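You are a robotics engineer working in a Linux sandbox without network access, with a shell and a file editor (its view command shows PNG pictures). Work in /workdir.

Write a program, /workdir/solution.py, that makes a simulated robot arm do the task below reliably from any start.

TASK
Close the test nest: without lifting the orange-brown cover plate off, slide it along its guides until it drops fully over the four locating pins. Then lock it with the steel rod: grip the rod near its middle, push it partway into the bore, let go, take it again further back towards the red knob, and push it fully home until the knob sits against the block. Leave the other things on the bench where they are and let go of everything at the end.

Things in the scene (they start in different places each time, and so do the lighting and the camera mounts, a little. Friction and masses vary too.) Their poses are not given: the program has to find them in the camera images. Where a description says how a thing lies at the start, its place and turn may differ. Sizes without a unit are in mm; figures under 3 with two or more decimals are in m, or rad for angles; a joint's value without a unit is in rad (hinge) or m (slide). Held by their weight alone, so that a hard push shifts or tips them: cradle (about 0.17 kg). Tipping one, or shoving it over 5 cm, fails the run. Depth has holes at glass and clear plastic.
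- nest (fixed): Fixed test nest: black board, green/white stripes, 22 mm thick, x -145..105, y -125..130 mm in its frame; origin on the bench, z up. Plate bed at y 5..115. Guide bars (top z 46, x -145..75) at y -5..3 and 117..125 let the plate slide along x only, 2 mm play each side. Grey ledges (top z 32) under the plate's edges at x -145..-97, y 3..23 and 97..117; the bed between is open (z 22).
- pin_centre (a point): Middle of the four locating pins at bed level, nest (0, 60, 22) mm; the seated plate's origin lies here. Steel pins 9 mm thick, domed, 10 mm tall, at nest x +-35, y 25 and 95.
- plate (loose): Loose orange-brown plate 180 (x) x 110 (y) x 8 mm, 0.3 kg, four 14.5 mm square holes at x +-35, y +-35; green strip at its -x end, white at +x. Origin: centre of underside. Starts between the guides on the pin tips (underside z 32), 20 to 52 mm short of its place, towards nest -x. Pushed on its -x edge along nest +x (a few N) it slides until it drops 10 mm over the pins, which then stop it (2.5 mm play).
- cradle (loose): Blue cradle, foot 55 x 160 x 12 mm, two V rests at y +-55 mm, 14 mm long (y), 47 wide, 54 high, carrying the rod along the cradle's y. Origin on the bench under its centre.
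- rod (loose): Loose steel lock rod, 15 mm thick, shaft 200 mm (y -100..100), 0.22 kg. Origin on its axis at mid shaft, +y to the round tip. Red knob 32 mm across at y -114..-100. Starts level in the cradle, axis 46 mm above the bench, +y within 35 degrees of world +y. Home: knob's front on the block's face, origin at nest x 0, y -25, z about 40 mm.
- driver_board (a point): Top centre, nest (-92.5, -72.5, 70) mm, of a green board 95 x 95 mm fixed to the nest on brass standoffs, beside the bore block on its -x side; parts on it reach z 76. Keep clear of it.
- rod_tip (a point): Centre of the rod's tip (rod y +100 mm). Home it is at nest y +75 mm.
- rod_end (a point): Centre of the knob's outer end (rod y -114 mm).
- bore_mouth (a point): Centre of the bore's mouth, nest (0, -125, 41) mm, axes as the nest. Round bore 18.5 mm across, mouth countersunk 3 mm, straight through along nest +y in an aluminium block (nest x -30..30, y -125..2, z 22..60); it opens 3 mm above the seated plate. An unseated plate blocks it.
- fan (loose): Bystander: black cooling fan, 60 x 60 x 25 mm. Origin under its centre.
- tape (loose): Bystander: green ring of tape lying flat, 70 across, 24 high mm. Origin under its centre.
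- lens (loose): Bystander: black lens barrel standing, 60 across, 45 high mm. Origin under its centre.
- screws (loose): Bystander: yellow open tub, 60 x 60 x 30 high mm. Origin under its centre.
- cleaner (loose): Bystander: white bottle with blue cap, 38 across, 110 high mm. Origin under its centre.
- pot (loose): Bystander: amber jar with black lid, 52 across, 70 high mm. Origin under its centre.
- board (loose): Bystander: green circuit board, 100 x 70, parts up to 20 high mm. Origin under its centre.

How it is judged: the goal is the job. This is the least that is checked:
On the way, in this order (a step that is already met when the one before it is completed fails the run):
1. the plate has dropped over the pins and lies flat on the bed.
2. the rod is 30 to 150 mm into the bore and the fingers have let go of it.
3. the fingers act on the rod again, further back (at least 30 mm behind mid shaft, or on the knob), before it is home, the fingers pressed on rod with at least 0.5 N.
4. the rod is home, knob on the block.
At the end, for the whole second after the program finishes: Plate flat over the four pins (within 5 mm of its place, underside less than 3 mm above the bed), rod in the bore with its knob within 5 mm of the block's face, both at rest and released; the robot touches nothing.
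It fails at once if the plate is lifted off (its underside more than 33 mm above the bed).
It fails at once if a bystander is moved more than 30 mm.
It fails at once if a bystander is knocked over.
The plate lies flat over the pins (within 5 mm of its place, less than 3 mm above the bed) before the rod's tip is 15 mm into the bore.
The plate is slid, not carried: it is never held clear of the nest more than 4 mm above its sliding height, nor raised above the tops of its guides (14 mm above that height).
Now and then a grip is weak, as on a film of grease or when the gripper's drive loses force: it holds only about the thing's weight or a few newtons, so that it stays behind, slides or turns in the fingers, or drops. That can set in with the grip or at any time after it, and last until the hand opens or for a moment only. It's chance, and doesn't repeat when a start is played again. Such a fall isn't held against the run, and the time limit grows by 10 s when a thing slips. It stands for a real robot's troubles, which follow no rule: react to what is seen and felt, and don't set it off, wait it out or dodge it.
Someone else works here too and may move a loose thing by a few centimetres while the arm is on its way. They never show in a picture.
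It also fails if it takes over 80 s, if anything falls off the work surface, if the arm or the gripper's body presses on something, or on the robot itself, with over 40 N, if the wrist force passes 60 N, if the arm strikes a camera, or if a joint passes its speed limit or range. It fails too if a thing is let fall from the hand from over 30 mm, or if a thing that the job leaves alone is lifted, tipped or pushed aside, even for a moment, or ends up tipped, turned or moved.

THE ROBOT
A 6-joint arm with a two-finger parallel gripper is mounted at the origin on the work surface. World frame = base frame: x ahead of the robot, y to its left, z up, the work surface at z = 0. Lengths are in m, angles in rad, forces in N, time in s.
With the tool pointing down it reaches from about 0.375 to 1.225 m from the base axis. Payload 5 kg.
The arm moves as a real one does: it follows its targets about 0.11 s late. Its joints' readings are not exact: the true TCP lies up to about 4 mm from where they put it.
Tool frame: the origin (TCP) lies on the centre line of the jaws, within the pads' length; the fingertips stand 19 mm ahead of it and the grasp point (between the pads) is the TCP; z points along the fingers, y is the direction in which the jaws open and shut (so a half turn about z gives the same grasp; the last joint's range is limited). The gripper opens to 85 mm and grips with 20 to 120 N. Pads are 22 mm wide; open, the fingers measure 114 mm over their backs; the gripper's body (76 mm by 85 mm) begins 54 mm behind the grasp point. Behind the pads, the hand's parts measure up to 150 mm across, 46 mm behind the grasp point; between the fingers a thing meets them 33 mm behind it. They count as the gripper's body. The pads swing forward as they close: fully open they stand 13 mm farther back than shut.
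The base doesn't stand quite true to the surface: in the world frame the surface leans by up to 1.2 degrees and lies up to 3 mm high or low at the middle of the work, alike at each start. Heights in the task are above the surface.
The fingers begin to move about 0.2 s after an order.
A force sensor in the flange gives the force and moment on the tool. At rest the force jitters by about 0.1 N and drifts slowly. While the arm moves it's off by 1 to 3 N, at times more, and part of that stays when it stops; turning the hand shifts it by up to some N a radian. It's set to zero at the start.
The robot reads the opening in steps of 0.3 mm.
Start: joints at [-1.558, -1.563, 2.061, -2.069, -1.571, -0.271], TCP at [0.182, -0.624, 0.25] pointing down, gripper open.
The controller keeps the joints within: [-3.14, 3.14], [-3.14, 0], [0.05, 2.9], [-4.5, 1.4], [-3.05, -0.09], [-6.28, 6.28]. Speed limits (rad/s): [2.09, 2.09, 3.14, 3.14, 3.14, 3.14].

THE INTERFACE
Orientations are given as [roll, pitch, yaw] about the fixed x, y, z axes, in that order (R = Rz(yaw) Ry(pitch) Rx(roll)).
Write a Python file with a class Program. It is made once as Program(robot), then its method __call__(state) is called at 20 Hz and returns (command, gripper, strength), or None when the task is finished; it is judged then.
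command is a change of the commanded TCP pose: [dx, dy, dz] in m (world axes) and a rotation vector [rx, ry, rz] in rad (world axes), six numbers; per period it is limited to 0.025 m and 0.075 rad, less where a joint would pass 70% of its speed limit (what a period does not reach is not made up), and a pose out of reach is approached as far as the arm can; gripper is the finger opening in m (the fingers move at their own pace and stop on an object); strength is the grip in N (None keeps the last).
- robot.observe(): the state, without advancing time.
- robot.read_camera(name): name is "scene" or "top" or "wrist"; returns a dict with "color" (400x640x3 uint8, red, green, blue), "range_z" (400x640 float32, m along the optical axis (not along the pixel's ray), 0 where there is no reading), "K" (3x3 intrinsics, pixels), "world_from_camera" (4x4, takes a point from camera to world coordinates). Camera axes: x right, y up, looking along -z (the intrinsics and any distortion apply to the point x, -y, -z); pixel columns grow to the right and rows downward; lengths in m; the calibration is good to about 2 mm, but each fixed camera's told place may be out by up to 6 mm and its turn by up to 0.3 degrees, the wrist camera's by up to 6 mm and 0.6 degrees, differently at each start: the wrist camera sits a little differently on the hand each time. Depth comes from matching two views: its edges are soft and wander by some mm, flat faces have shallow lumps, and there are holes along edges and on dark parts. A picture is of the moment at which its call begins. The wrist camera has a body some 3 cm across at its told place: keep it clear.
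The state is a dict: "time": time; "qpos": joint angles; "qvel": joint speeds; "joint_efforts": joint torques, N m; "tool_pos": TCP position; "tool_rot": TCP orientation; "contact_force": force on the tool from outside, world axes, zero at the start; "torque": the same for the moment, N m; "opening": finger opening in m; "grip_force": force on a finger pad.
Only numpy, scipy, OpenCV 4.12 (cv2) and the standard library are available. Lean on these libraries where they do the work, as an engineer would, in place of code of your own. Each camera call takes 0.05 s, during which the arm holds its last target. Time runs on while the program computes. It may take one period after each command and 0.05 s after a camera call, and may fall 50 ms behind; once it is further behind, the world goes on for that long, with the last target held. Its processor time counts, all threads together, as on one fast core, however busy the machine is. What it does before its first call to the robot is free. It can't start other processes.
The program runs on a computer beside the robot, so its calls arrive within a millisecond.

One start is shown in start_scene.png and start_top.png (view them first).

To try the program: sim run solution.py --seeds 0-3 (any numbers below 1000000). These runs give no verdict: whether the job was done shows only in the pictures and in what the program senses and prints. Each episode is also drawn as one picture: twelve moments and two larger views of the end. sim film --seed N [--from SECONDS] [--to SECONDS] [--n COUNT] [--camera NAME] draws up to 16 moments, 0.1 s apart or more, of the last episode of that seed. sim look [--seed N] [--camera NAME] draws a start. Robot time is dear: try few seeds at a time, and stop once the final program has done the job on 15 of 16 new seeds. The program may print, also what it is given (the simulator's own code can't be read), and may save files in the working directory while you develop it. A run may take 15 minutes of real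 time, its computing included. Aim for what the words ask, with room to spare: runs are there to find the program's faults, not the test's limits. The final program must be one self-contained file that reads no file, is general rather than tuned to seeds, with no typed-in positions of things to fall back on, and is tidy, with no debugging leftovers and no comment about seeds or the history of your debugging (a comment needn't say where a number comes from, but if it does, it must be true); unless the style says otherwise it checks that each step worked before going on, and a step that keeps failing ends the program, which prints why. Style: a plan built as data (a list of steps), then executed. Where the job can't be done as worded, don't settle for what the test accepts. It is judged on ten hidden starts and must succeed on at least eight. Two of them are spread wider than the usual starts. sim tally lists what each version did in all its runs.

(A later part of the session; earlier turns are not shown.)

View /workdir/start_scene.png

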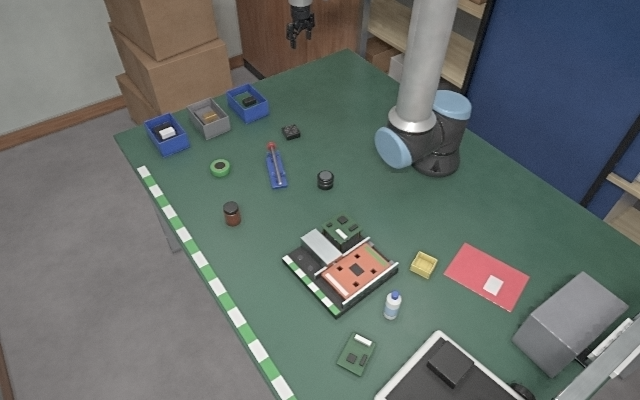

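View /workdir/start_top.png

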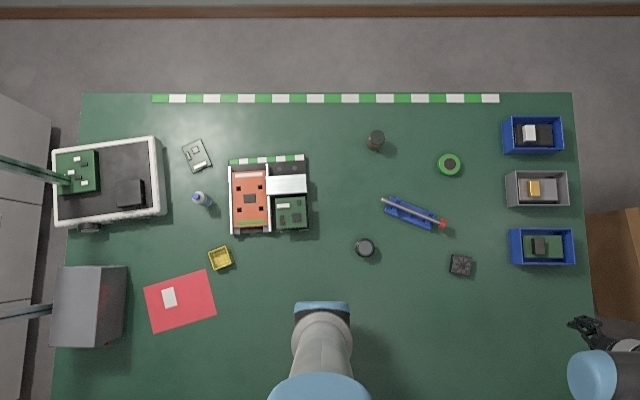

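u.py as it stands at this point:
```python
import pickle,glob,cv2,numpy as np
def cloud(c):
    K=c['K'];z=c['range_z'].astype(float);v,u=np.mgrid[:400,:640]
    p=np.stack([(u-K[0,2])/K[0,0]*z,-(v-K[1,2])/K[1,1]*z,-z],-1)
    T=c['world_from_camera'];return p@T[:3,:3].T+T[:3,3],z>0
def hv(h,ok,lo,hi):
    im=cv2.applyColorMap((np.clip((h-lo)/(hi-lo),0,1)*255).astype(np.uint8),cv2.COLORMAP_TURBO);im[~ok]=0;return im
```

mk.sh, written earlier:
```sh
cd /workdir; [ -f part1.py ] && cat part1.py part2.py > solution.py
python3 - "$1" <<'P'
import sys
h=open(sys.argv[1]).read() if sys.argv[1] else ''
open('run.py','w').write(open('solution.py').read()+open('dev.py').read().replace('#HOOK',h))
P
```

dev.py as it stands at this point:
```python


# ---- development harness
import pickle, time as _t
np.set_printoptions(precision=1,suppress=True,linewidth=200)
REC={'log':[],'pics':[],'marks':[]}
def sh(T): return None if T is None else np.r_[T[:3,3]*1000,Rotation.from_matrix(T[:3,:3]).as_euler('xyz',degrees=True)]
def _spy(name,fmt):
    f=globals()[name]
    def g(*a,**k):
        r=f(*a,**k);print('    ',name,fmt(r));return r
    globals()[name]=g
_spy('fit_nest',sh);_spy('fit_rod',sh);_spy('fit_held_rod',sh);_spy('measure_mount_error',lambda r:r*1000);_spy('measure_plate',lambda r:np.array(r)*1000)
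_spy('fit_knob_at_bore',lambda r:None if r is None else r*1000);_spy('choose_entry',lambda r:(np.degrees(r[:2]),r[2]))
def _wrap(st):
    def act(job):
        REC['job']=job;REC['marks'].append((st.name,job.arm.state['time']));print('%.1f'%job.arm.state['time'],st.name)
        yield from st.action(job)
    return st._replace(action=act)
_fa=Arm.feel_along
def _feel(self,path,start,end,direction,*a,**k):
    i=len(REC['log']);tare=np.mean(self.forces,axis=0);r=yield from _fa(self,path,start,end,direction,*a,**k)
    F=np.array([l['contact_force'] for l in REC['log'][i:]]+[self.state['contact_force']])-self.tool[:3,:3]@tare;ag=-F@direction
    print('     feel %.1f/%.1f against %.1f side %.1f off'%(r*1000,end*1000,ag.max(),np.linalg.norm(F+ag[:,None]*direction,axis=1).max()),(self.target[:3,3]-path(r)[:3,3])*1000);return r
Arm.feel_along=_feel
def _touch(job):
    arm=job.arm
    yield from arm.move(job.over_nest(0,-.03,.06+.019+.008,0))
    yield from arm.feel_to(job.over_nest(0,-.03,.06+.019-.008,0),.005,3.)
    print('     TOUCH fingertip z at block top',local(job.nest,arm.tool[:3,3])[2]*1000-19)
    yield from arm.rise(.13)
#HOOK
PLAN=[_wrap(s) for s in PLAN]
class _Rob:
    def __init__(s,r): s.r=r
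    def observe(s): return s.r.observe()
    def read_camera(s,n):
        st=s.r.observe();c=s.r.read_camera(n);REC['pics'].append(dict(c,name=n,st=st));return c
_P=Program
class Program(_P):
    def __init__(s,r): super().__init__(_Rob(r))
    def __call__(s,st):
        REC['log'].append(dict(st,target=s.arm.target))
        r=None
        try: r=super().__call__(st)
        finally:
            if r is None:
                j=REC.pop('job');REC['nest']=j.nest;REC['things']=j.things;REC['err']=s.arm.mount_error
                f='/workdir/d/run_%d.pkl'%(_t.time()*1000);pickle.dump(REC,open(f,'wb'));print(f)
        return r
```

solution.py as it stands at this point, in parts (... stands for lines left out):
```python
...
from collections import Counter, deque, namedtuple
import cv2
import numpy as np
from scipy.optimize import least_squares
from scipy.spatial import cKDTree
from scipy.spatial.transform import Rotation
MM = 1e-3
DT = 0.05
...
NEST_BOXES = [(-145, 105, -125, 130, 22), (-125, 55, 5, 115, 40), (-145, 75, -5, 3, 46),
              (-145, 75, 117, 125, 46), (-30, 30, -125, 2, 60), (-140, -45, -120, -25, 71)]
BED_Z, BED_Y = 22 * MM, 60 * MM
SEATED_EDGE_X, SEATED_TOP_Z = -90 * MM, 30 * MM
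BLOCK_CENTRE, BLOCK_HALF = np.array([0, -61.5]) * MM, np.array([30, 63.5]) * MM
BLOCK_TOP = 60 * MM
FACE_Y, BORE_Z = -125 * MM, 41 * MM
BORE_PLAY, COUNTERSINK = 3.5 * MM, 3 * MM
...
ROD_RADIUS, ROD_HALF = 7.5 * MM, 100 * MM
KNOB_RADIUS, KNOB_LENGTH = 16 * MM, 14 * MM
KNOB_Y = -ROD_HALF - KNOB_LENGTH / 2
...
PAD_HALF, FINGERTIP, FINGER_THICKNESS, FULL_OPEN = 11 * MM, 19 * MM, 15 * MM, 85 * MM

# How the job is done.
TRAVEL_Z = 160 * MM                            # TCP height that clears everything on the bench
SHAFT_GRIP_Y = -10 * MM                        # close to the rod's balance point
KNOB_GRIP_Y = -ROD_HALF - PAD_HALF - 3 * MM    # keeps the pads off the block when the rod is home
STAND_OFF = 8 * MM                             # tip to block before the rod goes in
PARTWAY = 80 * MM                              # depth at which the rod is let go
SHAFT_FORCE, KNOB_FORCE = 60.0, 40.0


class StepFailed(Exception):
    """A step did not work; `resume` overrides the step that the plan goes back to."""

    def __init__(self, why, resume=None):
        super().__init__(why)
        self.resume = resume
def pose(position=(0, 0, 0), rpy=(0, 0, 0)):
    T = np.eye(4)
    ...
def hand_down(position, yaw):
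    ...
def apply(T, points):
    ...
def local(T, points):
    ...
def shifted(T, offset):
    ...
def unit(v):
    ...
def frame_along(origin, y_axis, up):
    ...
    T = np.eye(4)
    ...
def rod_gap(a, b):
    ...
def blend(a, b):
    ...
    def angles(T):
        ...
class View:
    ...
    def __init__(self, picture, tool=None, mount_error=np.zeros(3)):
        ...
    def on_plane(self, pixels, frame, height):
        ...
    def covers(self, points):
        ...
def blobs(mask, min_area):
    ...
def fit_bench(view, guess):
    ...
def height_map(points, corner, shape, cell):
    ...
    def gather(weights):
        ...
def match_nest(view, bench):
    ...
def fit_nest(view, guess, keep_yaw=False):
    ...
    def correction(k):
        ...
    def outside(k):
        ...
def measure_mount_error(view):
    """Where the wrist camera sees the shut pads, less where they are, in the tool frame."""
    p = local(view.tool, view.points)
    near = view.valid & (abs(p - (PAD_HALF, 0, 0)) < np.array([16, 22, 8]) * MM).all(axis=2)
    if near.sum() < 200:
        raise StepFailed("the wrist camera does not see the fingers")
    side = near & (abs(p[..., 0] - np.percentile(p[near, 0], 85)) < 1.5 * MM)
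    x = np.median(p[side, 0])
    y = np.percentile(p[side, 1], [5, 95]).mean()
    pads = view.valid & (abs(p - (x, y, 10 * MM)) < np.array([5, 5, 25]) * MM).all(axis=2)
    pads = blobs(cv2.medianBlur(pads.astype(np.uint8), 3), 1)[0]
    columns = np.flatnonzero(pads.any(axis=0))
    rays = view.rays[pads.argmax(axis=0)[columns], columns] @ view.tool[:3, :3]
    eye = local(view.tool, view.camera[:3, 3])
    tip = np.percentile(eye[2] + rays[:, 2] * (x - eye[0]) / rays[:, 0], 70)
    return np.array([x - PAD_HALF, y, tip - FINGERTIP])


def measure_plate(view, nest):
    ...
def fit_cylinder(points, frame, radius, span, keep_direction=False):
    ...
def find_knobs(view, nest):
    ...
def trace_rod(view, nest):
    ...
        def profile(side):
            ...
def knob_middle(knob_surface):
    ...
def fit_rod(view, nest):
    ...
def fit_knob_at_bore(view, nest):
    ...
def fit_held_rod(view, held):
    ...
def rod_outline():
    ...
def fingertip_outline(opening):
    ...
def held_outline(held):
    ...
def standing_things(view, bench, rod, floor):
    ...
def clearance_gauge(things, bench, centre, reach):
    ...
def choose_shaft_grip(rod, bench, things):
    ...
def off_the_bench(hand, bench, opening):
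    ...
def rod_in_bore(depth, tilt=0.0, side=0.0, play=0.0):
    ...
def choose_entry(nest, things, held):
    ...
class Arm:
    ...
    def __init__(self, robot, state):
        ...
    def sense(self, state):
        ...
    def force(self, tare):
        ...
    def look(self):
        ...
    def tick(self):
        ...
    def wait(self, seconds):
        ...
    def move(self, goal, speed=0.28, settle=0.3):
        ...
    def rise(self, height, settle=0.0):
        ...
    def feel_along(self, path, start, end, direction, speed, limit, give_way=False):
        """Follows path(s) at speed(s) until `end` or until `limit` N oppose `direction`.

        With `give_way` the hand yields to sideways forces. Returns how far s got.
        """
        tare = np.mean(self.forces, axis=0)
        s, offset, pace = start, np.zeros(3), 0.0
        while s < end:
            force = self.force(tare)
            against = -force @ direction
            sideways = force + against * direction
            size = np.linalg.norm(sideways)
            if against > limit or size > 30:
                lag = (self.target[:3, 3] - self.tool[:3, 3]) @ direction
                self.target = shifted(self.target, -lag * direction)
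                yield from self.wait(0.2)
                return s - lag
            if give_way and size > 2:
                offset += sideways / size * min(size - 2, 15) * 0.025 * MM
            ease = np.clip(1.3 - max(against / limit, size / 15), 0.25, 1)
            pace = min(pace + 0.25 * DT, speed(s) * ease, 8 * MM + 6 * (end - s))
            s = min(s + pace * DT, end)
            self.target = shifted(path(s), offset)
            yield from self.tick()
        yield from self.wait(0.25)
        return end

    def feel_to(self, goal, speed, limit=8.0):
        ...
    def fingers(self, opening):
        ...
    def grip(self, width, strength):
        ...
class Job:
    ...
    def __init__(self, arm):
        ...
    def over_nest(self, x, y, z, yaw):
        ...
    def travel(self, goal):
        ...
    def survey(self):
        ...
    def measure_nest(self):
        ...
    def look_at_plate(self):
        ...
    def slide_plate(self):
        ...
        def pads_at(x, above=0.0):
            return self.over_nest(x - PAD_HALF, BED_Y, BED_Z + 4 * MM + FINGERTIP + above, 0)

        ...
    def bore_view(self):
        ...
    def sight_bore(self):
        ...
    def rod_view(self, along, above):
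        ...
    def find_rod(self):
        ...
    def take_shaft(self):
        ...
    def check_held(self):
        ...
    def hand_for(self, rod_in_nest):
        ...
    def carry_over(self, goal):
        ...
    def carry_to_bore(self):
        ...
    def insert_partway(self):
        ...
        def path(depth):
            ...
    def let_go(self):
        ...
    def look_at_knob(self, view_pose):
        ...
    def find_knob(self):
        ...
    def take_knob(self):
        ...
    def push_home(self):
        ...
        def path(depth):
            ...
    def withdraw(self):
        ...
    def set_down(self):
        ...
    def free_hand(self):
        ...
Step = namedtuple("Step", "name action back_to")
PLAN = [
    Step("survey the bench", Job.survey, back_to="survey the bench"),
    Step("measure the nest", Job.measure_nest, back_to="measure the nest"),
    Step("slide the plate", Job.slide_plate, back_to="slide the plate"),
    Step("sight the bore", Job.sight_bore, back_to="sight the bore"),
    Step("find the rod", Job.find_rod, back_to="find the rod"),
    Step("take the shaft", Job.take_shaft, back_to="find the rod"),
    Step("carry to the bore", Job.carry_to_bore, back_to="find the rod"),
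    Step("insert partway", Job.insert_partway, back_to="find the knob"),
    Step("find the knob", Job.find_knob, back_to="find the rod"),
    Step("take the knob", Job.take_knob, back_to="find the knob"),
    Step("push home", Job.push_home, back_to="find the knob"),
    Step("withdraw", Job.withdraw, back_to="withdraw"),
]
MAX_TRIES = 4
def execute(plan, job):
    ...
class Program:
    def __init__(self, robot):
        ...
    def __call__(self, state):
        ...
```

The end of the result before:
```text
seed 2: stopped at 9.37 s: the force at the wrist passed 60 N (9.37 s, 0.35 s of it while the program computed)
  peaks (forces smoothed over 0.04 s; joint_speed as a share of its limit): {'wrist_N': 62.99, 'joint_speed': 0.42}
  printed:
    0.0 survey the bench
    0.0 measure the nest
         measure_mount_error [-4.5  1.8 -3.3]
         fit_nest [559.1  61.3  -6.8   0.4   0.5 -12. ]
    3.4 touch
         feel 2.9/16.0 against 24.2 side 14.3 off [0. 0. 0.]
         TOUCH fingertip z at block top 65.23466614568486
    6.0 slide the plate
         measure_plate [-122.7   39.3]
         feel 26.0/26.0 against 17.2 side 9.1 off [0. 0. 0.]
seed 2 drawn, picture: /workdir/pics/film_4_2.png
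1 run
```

```bash
cd /workdir; sim film --seed 2 --from 4.8 --to 9.3 --n 12 --camera wrist; ls d
```

View /workdir/pics/film_4_2.png

```text
picture: /workdir/pics/part_0_2.png
p1_1799217120445.pkl
start_1799217023460.pkl
start_1799217023639.pkl
```

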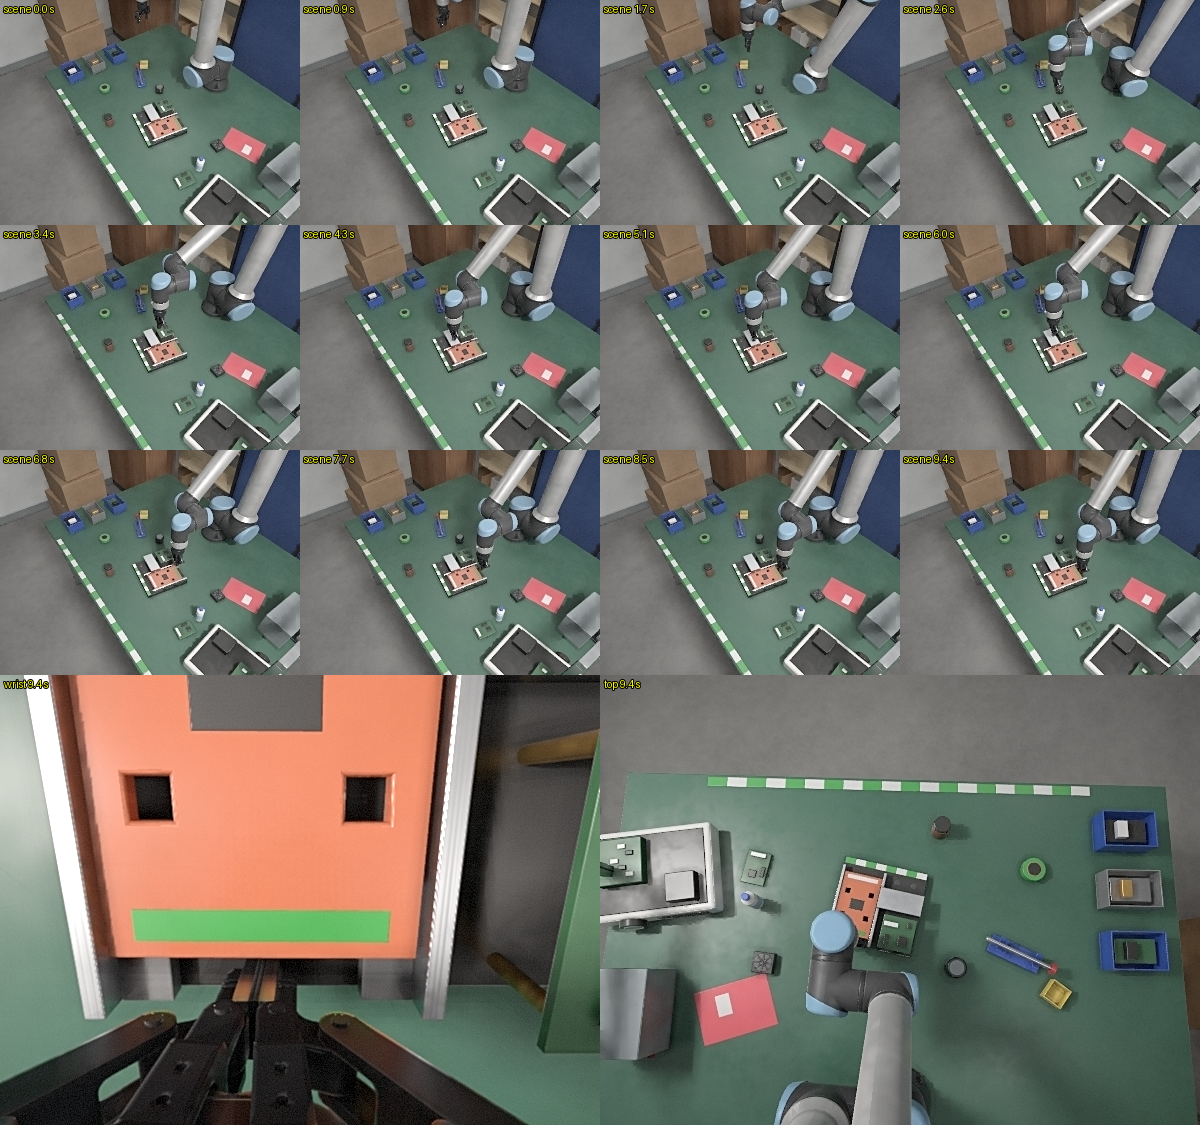

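```bash
cd /workdir; cat part1.py part2.py > solution.py; mkdir -p old; mv part1.py part2.py old/; python3 - <<'E'
s=open('solution.py').read()
s=s.replace('''85 * MM

# How''','''85 * MM
SEEN_FINGERTIP = 13.5 * MM    # where the pads' outline ends as the wrist camera sees it

# How''')
s=s.replace('tip - FINGERTIP])','tip - SEEN_FINGERTIP])')
s=s.replace('BED_Z + 4 * MM + FINGERTIP','BED_Z + 4.5 * MM + FINGERTIP')
s=s.replace('''        s, offset, pace = start, np.zeros(3), 0.0
        while s < end:
''','''        s, offset, pace, dwell = start, np.zeros(3), 0.0, 0.25
        while dwell > 0:
''')
s=s.replace('''            self.target = shifted(path(s), offset)
            yield from self.tick()
        yield from self.wait(0.25)
        return end''','''            if s == end:
                dwell -= DT
            self.target = shifted(path(s), offset)
            yield from self.tick()
        return end''')
s=s.replace('''                lag = (self.target[:3, 3] - self.tool[:3, 3]) @ direction
''','''                lag = (self.target[:3, 3] - self.tool[:3, 3]) @ direction + against / STIFFNESS / 2
''')
s=s.replace('''SHAFT_FORCE, KNOB_FORCE = 60.0, 40.0
''','''SHAFT_FORCE, KNOB_FORCE = 60.0, 40.0
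STIFFNESS = 20 / MM                            # rough N/m of a contact, for easing off
''')
open('solution.py','w').write(s)
s=open('dev.py').read()
s=s.replace("            if r is None:\n                j=REC.pop('job')","            if r is None or np.linalg.norm(st['contact_force'])>48:\n                j=REC.pop('job')").replace("pickle.dump(REC,open(f,'wb'));print(f)","pickle.dump(REC,open(f,'wb'));print(f);REC['job']=j")
s=s.replace(".019+.008,0))",".019+.004,0))").replace(".005,3.)",".003,3.)")
open('dev.py','w').write(s)
E
bash mk.sh h_touch.py; sim run run.py --seeds 3
```

```text
seed 3: ran (46.76 s, 0.36 s of it while the program computed)
  peaks (forces smoothed over 0.04 s; joint_speed as a share of its limit): {'wrist_N': 13.66, 'joint_speed': 0.51}
  printed:
    0.0 survey the bench
    0.0 measure the nest
         measure_mount_error [ 0.3  1.5 -2.1]
         fit_nest [598.7  59.1  -1.8   1.    0.5   2.5]
    3.4 touch
         feel 3.4/12.0 against 11.6 side 6.4 off [ 0. -0.  0.]
         TOUCH fingertip z at block top 60.58646927423196
    6.6 slide the plate
         measure_plate [-137.4   38.2]
         feel 26.0/26.0 against 1.3 side 1.1 off [0. 0. 0.]
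         feel -88.0/-88.0 against 2.7 side 1.3 off [0. 0. 0.]
         measure_plate [-88.6  28.2]
    14.6 sight the bore
         fit_nest [599.5  57.7  -1.2   0.6   0.5   2.5]
    17.8 find the rod
         fit_rod [ 446.1 -294.4   41.4    0.7    0.5    1.1]
         fit_rod [ 446.8 -294.    41.6    0.6    0.5    1.2]
    20.7 take the shaft
         choose_entry (array([0., 0.]), 0.0)
         feel 45.0/45.0 against 1.2 side 1.6 off [0. 0. 0.]
         fit_held_rod [  10.     0.6    0.1 -180.     0.    90. ]
         fit_held_rod [  10.    -0.3    0.4 -179.9    0.    89.9]
    24.4 carry to the bore
         fit_held_rod [  10.    -0.2    0.4 -179.9    0.    89.9]
         feel 63.5/63.5 against 1.0 side 1.6 off [0. 0. 0.]
         fit_held_rod [  10.    -0.4    0.4 -179.9   -0.    90. ]
    28.7 insert partway
         feel 80.0/80.0 against 1.4 side 1.8 off [0. 0. 0.]
    33.1 find the knob
         fit_knob_at_bore [   0.2 -252.9   31.9]
    35.4 take the knob
         feel 40.0/40.0 against 0.8 side 1.3 off [0. 0. 0.]
    38.0 push home
         feel 199.8/203.0 against 13.8 side 3.3 off [-0. -0. -0.]
         fit_knob_at_bore [  -0.5 -132.8   38.8]
    44.6 withdraw
    Done: the plate is over its pins and the rod is home.
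    /workdir/d/run_1799217995509.pkl
seed 3 drawn, picture: /workdir/pics/film_5_3.png
1 run
```

View /workdir/pics/film_5_3.png

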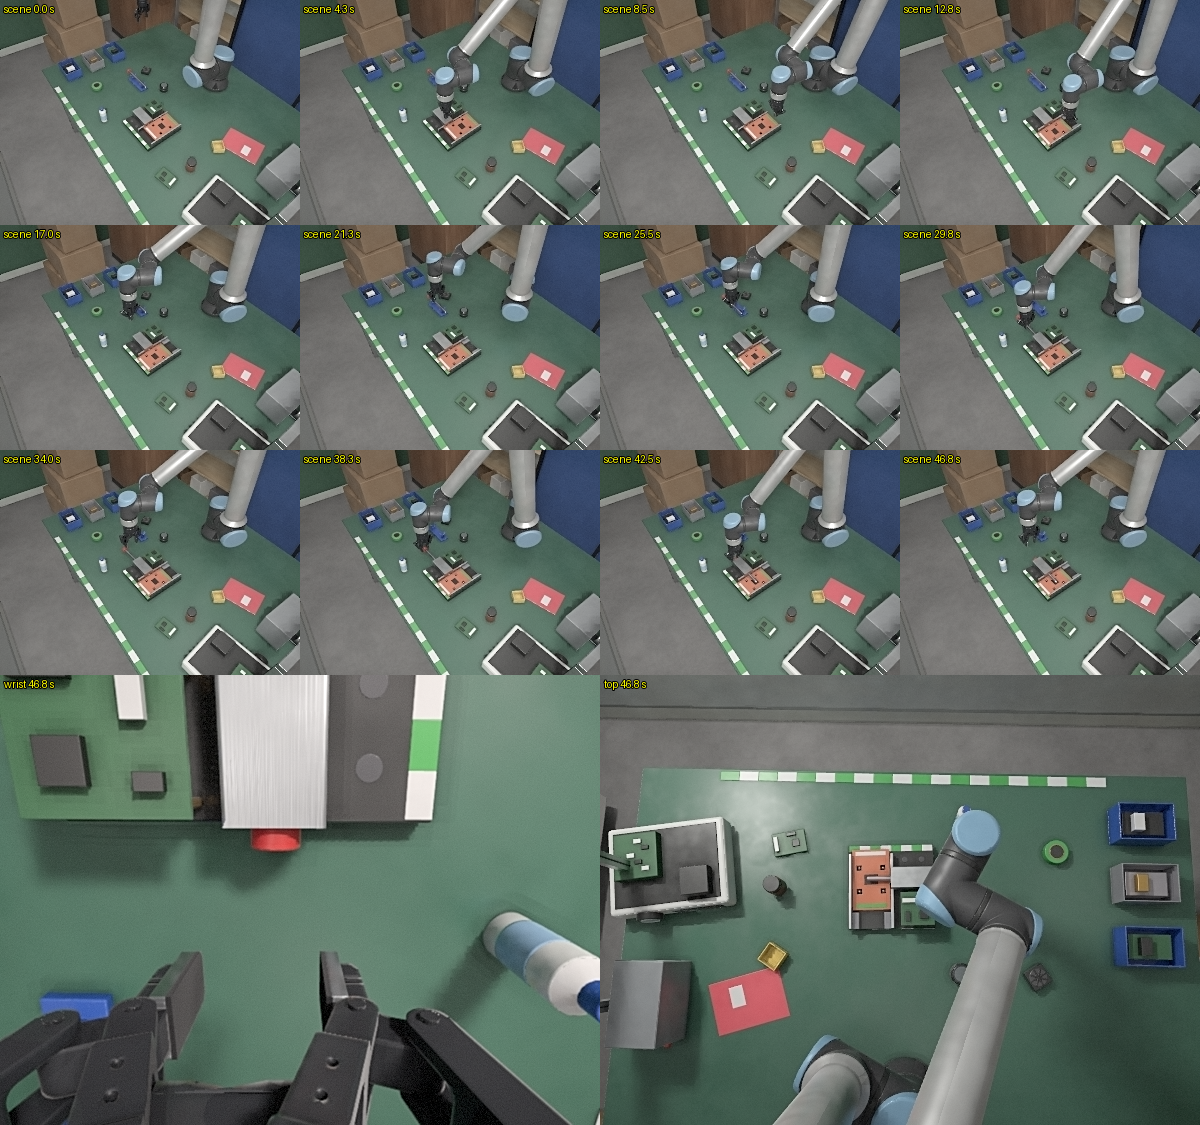

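```bash
cd /workdir; cat > a4.py <<'E'
from u import *
D=pickle.load(open(sorted(glob.glob('d/p1*'))[-1],'rb'));c=D['top'];K=c['K'];T=c['world_from_camera']
L=np.load('lay.npy');r=[]
for row in L:
    s=int(row[0]);f=cv2.imread(f'looks/{s}.png').astype(float)
    m=((f[...,0]>1.2*f[...,1])&(f[...,0]>1.3*f[...,2])&(f[...,0]>90)).astype('u1');m[:105]=0;m[290:]=0;m[:,480:]=0;m[:,150:170]=0
    _,_,S,C=cv2.connectedComponentsWithStats(cv2.dilate(m,np.ones((5,5))))
    for st,(u,v) in zip(S[1:],C[1:]):
        if 40<st[4]<220 and max(st[2:4])<19:
            d=T[:3,:3]@[(u-K[0,2])/K[0,0],-(v-K[1,2])/K[0,0],-1];p=T[:3,3]+d*(.105-T[2,3])/d[2];d=p[:2]-row[1:3];y=row[3]
            l=np.array([d[0]*np.cos(y)+d[1]*np.sin(y),-d[0]*np.sin(y)+d[1]*np.cos(y)])*1000
            if l[1]<-60:r.append((round(l[0]),round(l[1]),s))
print(len(r),sorted(r,key=lambda t:abs(t[0]))[:25])
import solution as S
R=pickle.load(open(sorted(glob.glob('d/run*'))[-1],'rb'))
t=S.local(R['nest'],R['things']);t=t[(t[:,2]>.09)&(abs(t[:,0])<.25)&(abs(t[:,1]+.2)<.2)];print(t.mean(0),t.min(0),t.max(0))
for l in R['log']:
    if 23.0<l['time']<24.6 and round(l['time']*20)%3==0 or 41<l['time']<43: print(round(l['time'],2),(S.local(R['nest'],l['tool_pos'])*1000).round(1),(l['contact_force']@R['nest'][:3,:3]).round(1),(l['torque']@R['nest'][:3,:3]).round(3),round(l['opening']*1000,1),round(l['grip_force']))
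for a,b in((21.3,21.5),(22.5,22.8),(24.2,24.5),(28.4,28.7)):
    x=[l for l in R['log'] if a<l['time']<b];print(a,np.mean([np.r_[l['contact_force'],l['torque']] for l in x],0).round(3))
E
python3 a4.py
```

```text
77 [(38, -339, 9), (41, -283, 35), (60, -229, 147), (61, -204, 120), (62, -291, 44), (64, -380, 50), (78, -301, 129), (-79, -563, 57), (80, -280, 26), (80, -378, 53), (88, -248, 36), (89, -258, 108), (90, -251, 87), (99, -434, 97), (104, -357, 115), (107, -192, 24), (109, -231, 73), (115, -264, 134), (128, -203, 30), (132, -326, 142), (138, -268, 96), (147, -210, 133), (149, -276, 105), (149, -308, 138), (149, -287, 158)]
[ 0.16371743 -0.21260868  0.10596465] [-0.11641317 -0.22698607  0.09097774] [ 0.19056286 -0.05544483  0.12017036]
23.11 [-168.4 -354.3   44.8] [-3.2 -2.5  0.2] [-0.047  0.033  0.015] 40.0 0
23.26 [-168.5 -354.3   44.8] [-3.2 -2.6  0.3] [-0.047  0.023  0.024] 26.7 0
23.41 [-168.4 -354.3   44.9] [-4.2 -1.6  3.4] [0.195 0.259 0.008] 13.1 58
23.56 [-168.4 -354.3   44.9] [-4.  -1.3  3.4] [0.161 0.235 0.005] 13.1 58
23.71 [-168.5 -354.2   45.6] [-3.4 -2.7 -2.5] [-0.035  0.033  0.021] 13.1 58
23.86 [-168.6 -354.    50.7] [-2.9 -1.7 -2.9] [-0.044  0.037  0.02 ] 13.1 58
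24.01 [-168.6 -354.    58.3] [-2.8 -2.3 -2.2] [-0.055  0.028  0.02 ] 13.1 58
24.16 [-168.6 -354.    63.6] [-3.4 -3.  -2.7] [-0.055  0.024  0.023] 13.1 58
24.31 [-168.7 -354.    64.6] [-3.6 -2.7 -2.9] [-0.043  0.036  0.019] 13.1 58
41.01 [-1.000e-01 -1.589e+02  4.490e+01] [-3.4 -3.1 -1. ] [-0.156  0.045  0.023] 30.5 40
41.06 [-1.000e-01 -1.564e+02  4.500e+01] [-3.9 -3.1 -1. ] [-0.147  0.046  0.026] 30.5 40
41.11 [-1.000e-01 -1.539e+02  4.490e+01] [-3.6 -3.1 -0.7] [-0.128  0.048  0.023] 30.5 40
41.16 [-1.000e-01 -1.517e+02  4.490e+01] [-3.1 -3.6 -0.9] [-0.12   0.047  0.02 ] 30.5 40
41.21 [-1.000e-01 -1.499e+02  4.490e+01] [-2.9 -3.  -0.9] [-0.125  0.032  0.019] 30.5 40
41.26 [-1.000e-01 -1.483e+02  4.500e+01] [-3.1 -3.4 -1. ] [-0.13   0.035  0.025] 30.5 40
41.31 [-1.000e-01 -1.471e+02  4.490e+01] [-2.8 -3.2 -0.8] [-0.134  0.039  0.025] 30.5 40
41.36 [-1.00e-01 -1.46e+02  4.49e+01] [-2.7 -3.8 -1.2] [-0.145  0.039  0.017] 30.5 40
41.41 [-1.000e-01 -1.452e+02  4.500e+01] [-3.1 -3.5 -1.2] [-0.151  0.04   0.01 ] 30.5 40
41.46 [-1.000e-01 -1.446e+02  4.490e+01] [-3.4 -3.6 -0.9] [-0.148  0.035  0.023] 30.5 40
41.51 [-1.000e-01 -1.441e+02  4.500e+01] [-3.7 -3.4 -1.1] [-0.147  0.039  0.018] 30.5 40
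41.56 [-1.000e-01 -1.437e+02  4.500e+01] [-3.2 -3.1 -0.9] [-0.16   0.034  0.028] 30.5 40
41.61 [-1.000e-01 -1.433e+02  4.500e+01] [-3.  -3.3 -1.2] [-0.156  0.038  0.015] 30.5 40
41.66 [-1.00e-01 -1.43e+02  4.50e+01] [-3.4 -3.  -1. ] [-0.156  0.043  0.018] 30.5 40
41.71 [-1.000e-01 -1.427e+02  4.500e+01] [-3.9 -3.7 -1.4] [-0.167  0.041  0.023] 30.5 40
41.76 [-1.000e-01 -1.424e+02  4.490e+01] [-3.6 -3.7 -1.1] [-0.164  0.035  0.015] 30.5 40
41.81 [-1.000e-01 -1.421e+02  4.500e+01] [-3.4 -3.4 -1.3] [-0.164  0.044  0.021] 30.5 40
41.86 [-1.000e-01 -1.418e+02  4.490e+01] [-3.5 -4.1 -0.8] [-0.165  0.039  0.026] 30.5 40
41.91 [  -0.  -141.5   45. ] [-3.5 -3.5 -1. ] [-0.167  0.037  0.024] 30.5 40
41.96 [-1.000e-01 -1.412e+02  4.500e+01] [-3.4 -3.3 -0.8] [-0.167  0.043  0.025] 30.5 40
42.01 [-1.000e-01 -1.409e+02  4.490e+01] [-3.6 -3.1 -1. ] [-0.165  0.036  0.017] 30.5 40
42.06 [-1.000e-01 -1.406e+02  4.500e+01] [-3.7 -3.5 -0.8] [-0.17   0.045  0.019] 30.5 40
42.11 [-1.000e-01 -1.403e+02  4.500e+01] [-3.5 -3.4 -1.2] [-0.174  0.043  0.023] 30.5 40
42.16 [-1.0e-01 -1.4e+02  4.5e+01] [-3.4 -3.3 -1. ] [-0.174  0.044  0.016] 30.5 40
42.21 [-1.000e-01 -1.397e+02  4.500e+01] [-3.8 -3.4 -1.3] [-0.169  0.041  0.022] 30.5 40
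42.26 [-1.000e-01 -1.394e+02  4.500e+01] [-3.7 -3.9 -1.2] [-0.17   0.047  0.021] 30.5 40
42.31 [  -0.  -139.1   45. ] [-3.6 -7.7 -2.5] [-1.367  0.079  0.041] 30.5 40
42.36 [  -0.  -139.1   45. ] [ -3.8 -11.1  -3.3] [-2.3    0.141  0.059] 30.2 40
42.41 [  -0.  -139.    45.1] [ -3.6 -14.2  -4.1] [-3.183  0.2    0.066] 30.2 40
42.46 [   0.  -138.9   45.1] [ -3.8 -16.6  -4.9] [-3.795  0.241  0.073] 30.2 40
42.51 [ 1.000e-01 -1.389e+02  4.510e+01] [ -3.9 -16.   -4.6] [-3.568  0.216  0.085] 30.2 40
42.56 [   0.  -139.2   45.1] [-4.5 -9.3 -1.1] [-1.815  0.333  0.06 ] 30.2 40
42.61 [ 1.000e-01 -1.393e+02  4.510e+01] [-3.4 -6.  -0.9] [-0.922  0.102  0.048] 30.2 40
42.66 [   0.  -139.3   45.1] [-3.1 -4.7 -0.8] [-0.631  0.028  0.046] 30.2 40
42.71 [   0.  -139.3   45. ] [-3.1 -4.5 -1.4] [-0.559  0.008  0.035] 30.2 40
42.76 [   0.  -139.3   45. ] [-2.8 -4.6 -1.3] [-0.538 -0.006  0.033] 30.2 40
42.81 [   0.  -139.3   45. ] [-3.1 -4.4 -1.3] [-0.535  0.007  0.033] 30.2 40
42.86 [   0.  -139.3   45. ] [-3.2 -4.1 -1.3] [-0.546  0.002  0.029] 30.2 40
42.91 [  -0.  -139.3   45. ] [-3.4 -2.9 -0.5] [-0.057  0.049  0.017] 36.2 0
42.96 [  -0.  -139.2   45. ] [-3.2 -2.6 -0.6] [-0.048  0.035  0.018] 43.5 0
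21.3 [-3.095 -2.658 -0.472 -0.023  0.027  0.023]
22.5 [-3.16  -2.719  0.231 -0.055  0.034  0.024]
24.2 [-3.39  -2.593 -2.598 -0.051  0.03   0.024]
28.4 [-3.221 -2.771 -1.638 -0.04   0.03   0.023]
```

```bash
cd /workdir; cat > a5.py <<'E'
from u import *
import solution as S
im=[cv2.resize(cv2.imread(f'looks/{s}.png')[95:255,240:480],None,fx=2,fy=2,interpolation=cv2.INTER_CUBIC) for s in (9,35,147,120,44,50,129,26,139)]
cv2.imwrite('m.png',np.vstack([np.hstack(im[i:i+3]) for i in (0,3,6)]))
D=pickle.load(open(sorted(glob.glob('d/p1*'))[-1],'rb'))
for n in('nest_a','rod_f','rod_b','rod_a'):
    c=D[n];P,ok=cloud(c);q=S.local(S.pose(c['st']['tool_pos'],c['st']['tool_rot']),P[ok])*1000+[2.5,2.9,0]
    print(n,c['st']['opening'],[(z,)+tuple(np.percentile(q[(abs(q[:,2]-z)<3)&(q[:,0]>-5)][:,1],[.5,99.5]).round().tolist())+(round(np.percentile(q[(abs(q[:,2]-z)<3)][:,0],99.5)),) for z in range(-10,-80,-8) if ((abs(q[:,2]-z)<3)&(q[:,0]>-5)).any()])
E
python3 a5.py
```

View /workdir/m.png

```text
nest_a 0.0 [(-10, -27.0, 19.0, 12), (-18, -47.0, 33.0, 12), (-26, -54.0, 42.0, 14), (-34, -48.0, 42.0, 14), (-42, -56.0, 49.0, 15), (-50, -52.0, 52.0, 18), (-58, -52.0, 56.0, 18), (-66, -47.0, 58.0, 18), (-74, -10.0, 10.0, 19)]
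rod_f 0.013328 [(-10, -19.0, 19.0, 101), (-18, -41.0, 32.0, 98), (-26, -54.0, 40.0, 14), (-34, -49.0, 42.0, 14), (-42, -54.0, 53.0, 16), (-50, -54.0, 55.0, 18), (-58, -53.0, 57.0, 18), (-66, -47.0, 59.0, 18), (-74, -18.0, 18.0, 19)]
rod_b 0.050048 [(-10, -68.0, 53.0, 12), (-18, -65.0, 60.0, 12), (-26, -64.0, 68.0, 14), (-34, -60.0, 59.0, 14), (-42, -59.0, 60.0, 14), (-50, -59.0, 64.0, 18), (-58, -54.0, 62.0, 18), (-66, -26.0, 62.0, 18), (-74, -22.0, 22.0, 19)]
rod_a 0.085136 [(-10, -64.0, 58.0, 12), (-18, -63.0, 60.0, 12), (-26, -80.0, 77.0, 12), (-34, -72.0, 80.0, 13), (-42, -67.0, 77.0, 14), (-50, -63.0, 74.0, 16), (-58, -42.0, 72.0, 18), (-66, -37.0, 70.0, 18), (-74, -30.0, 32.0, 20)]
```

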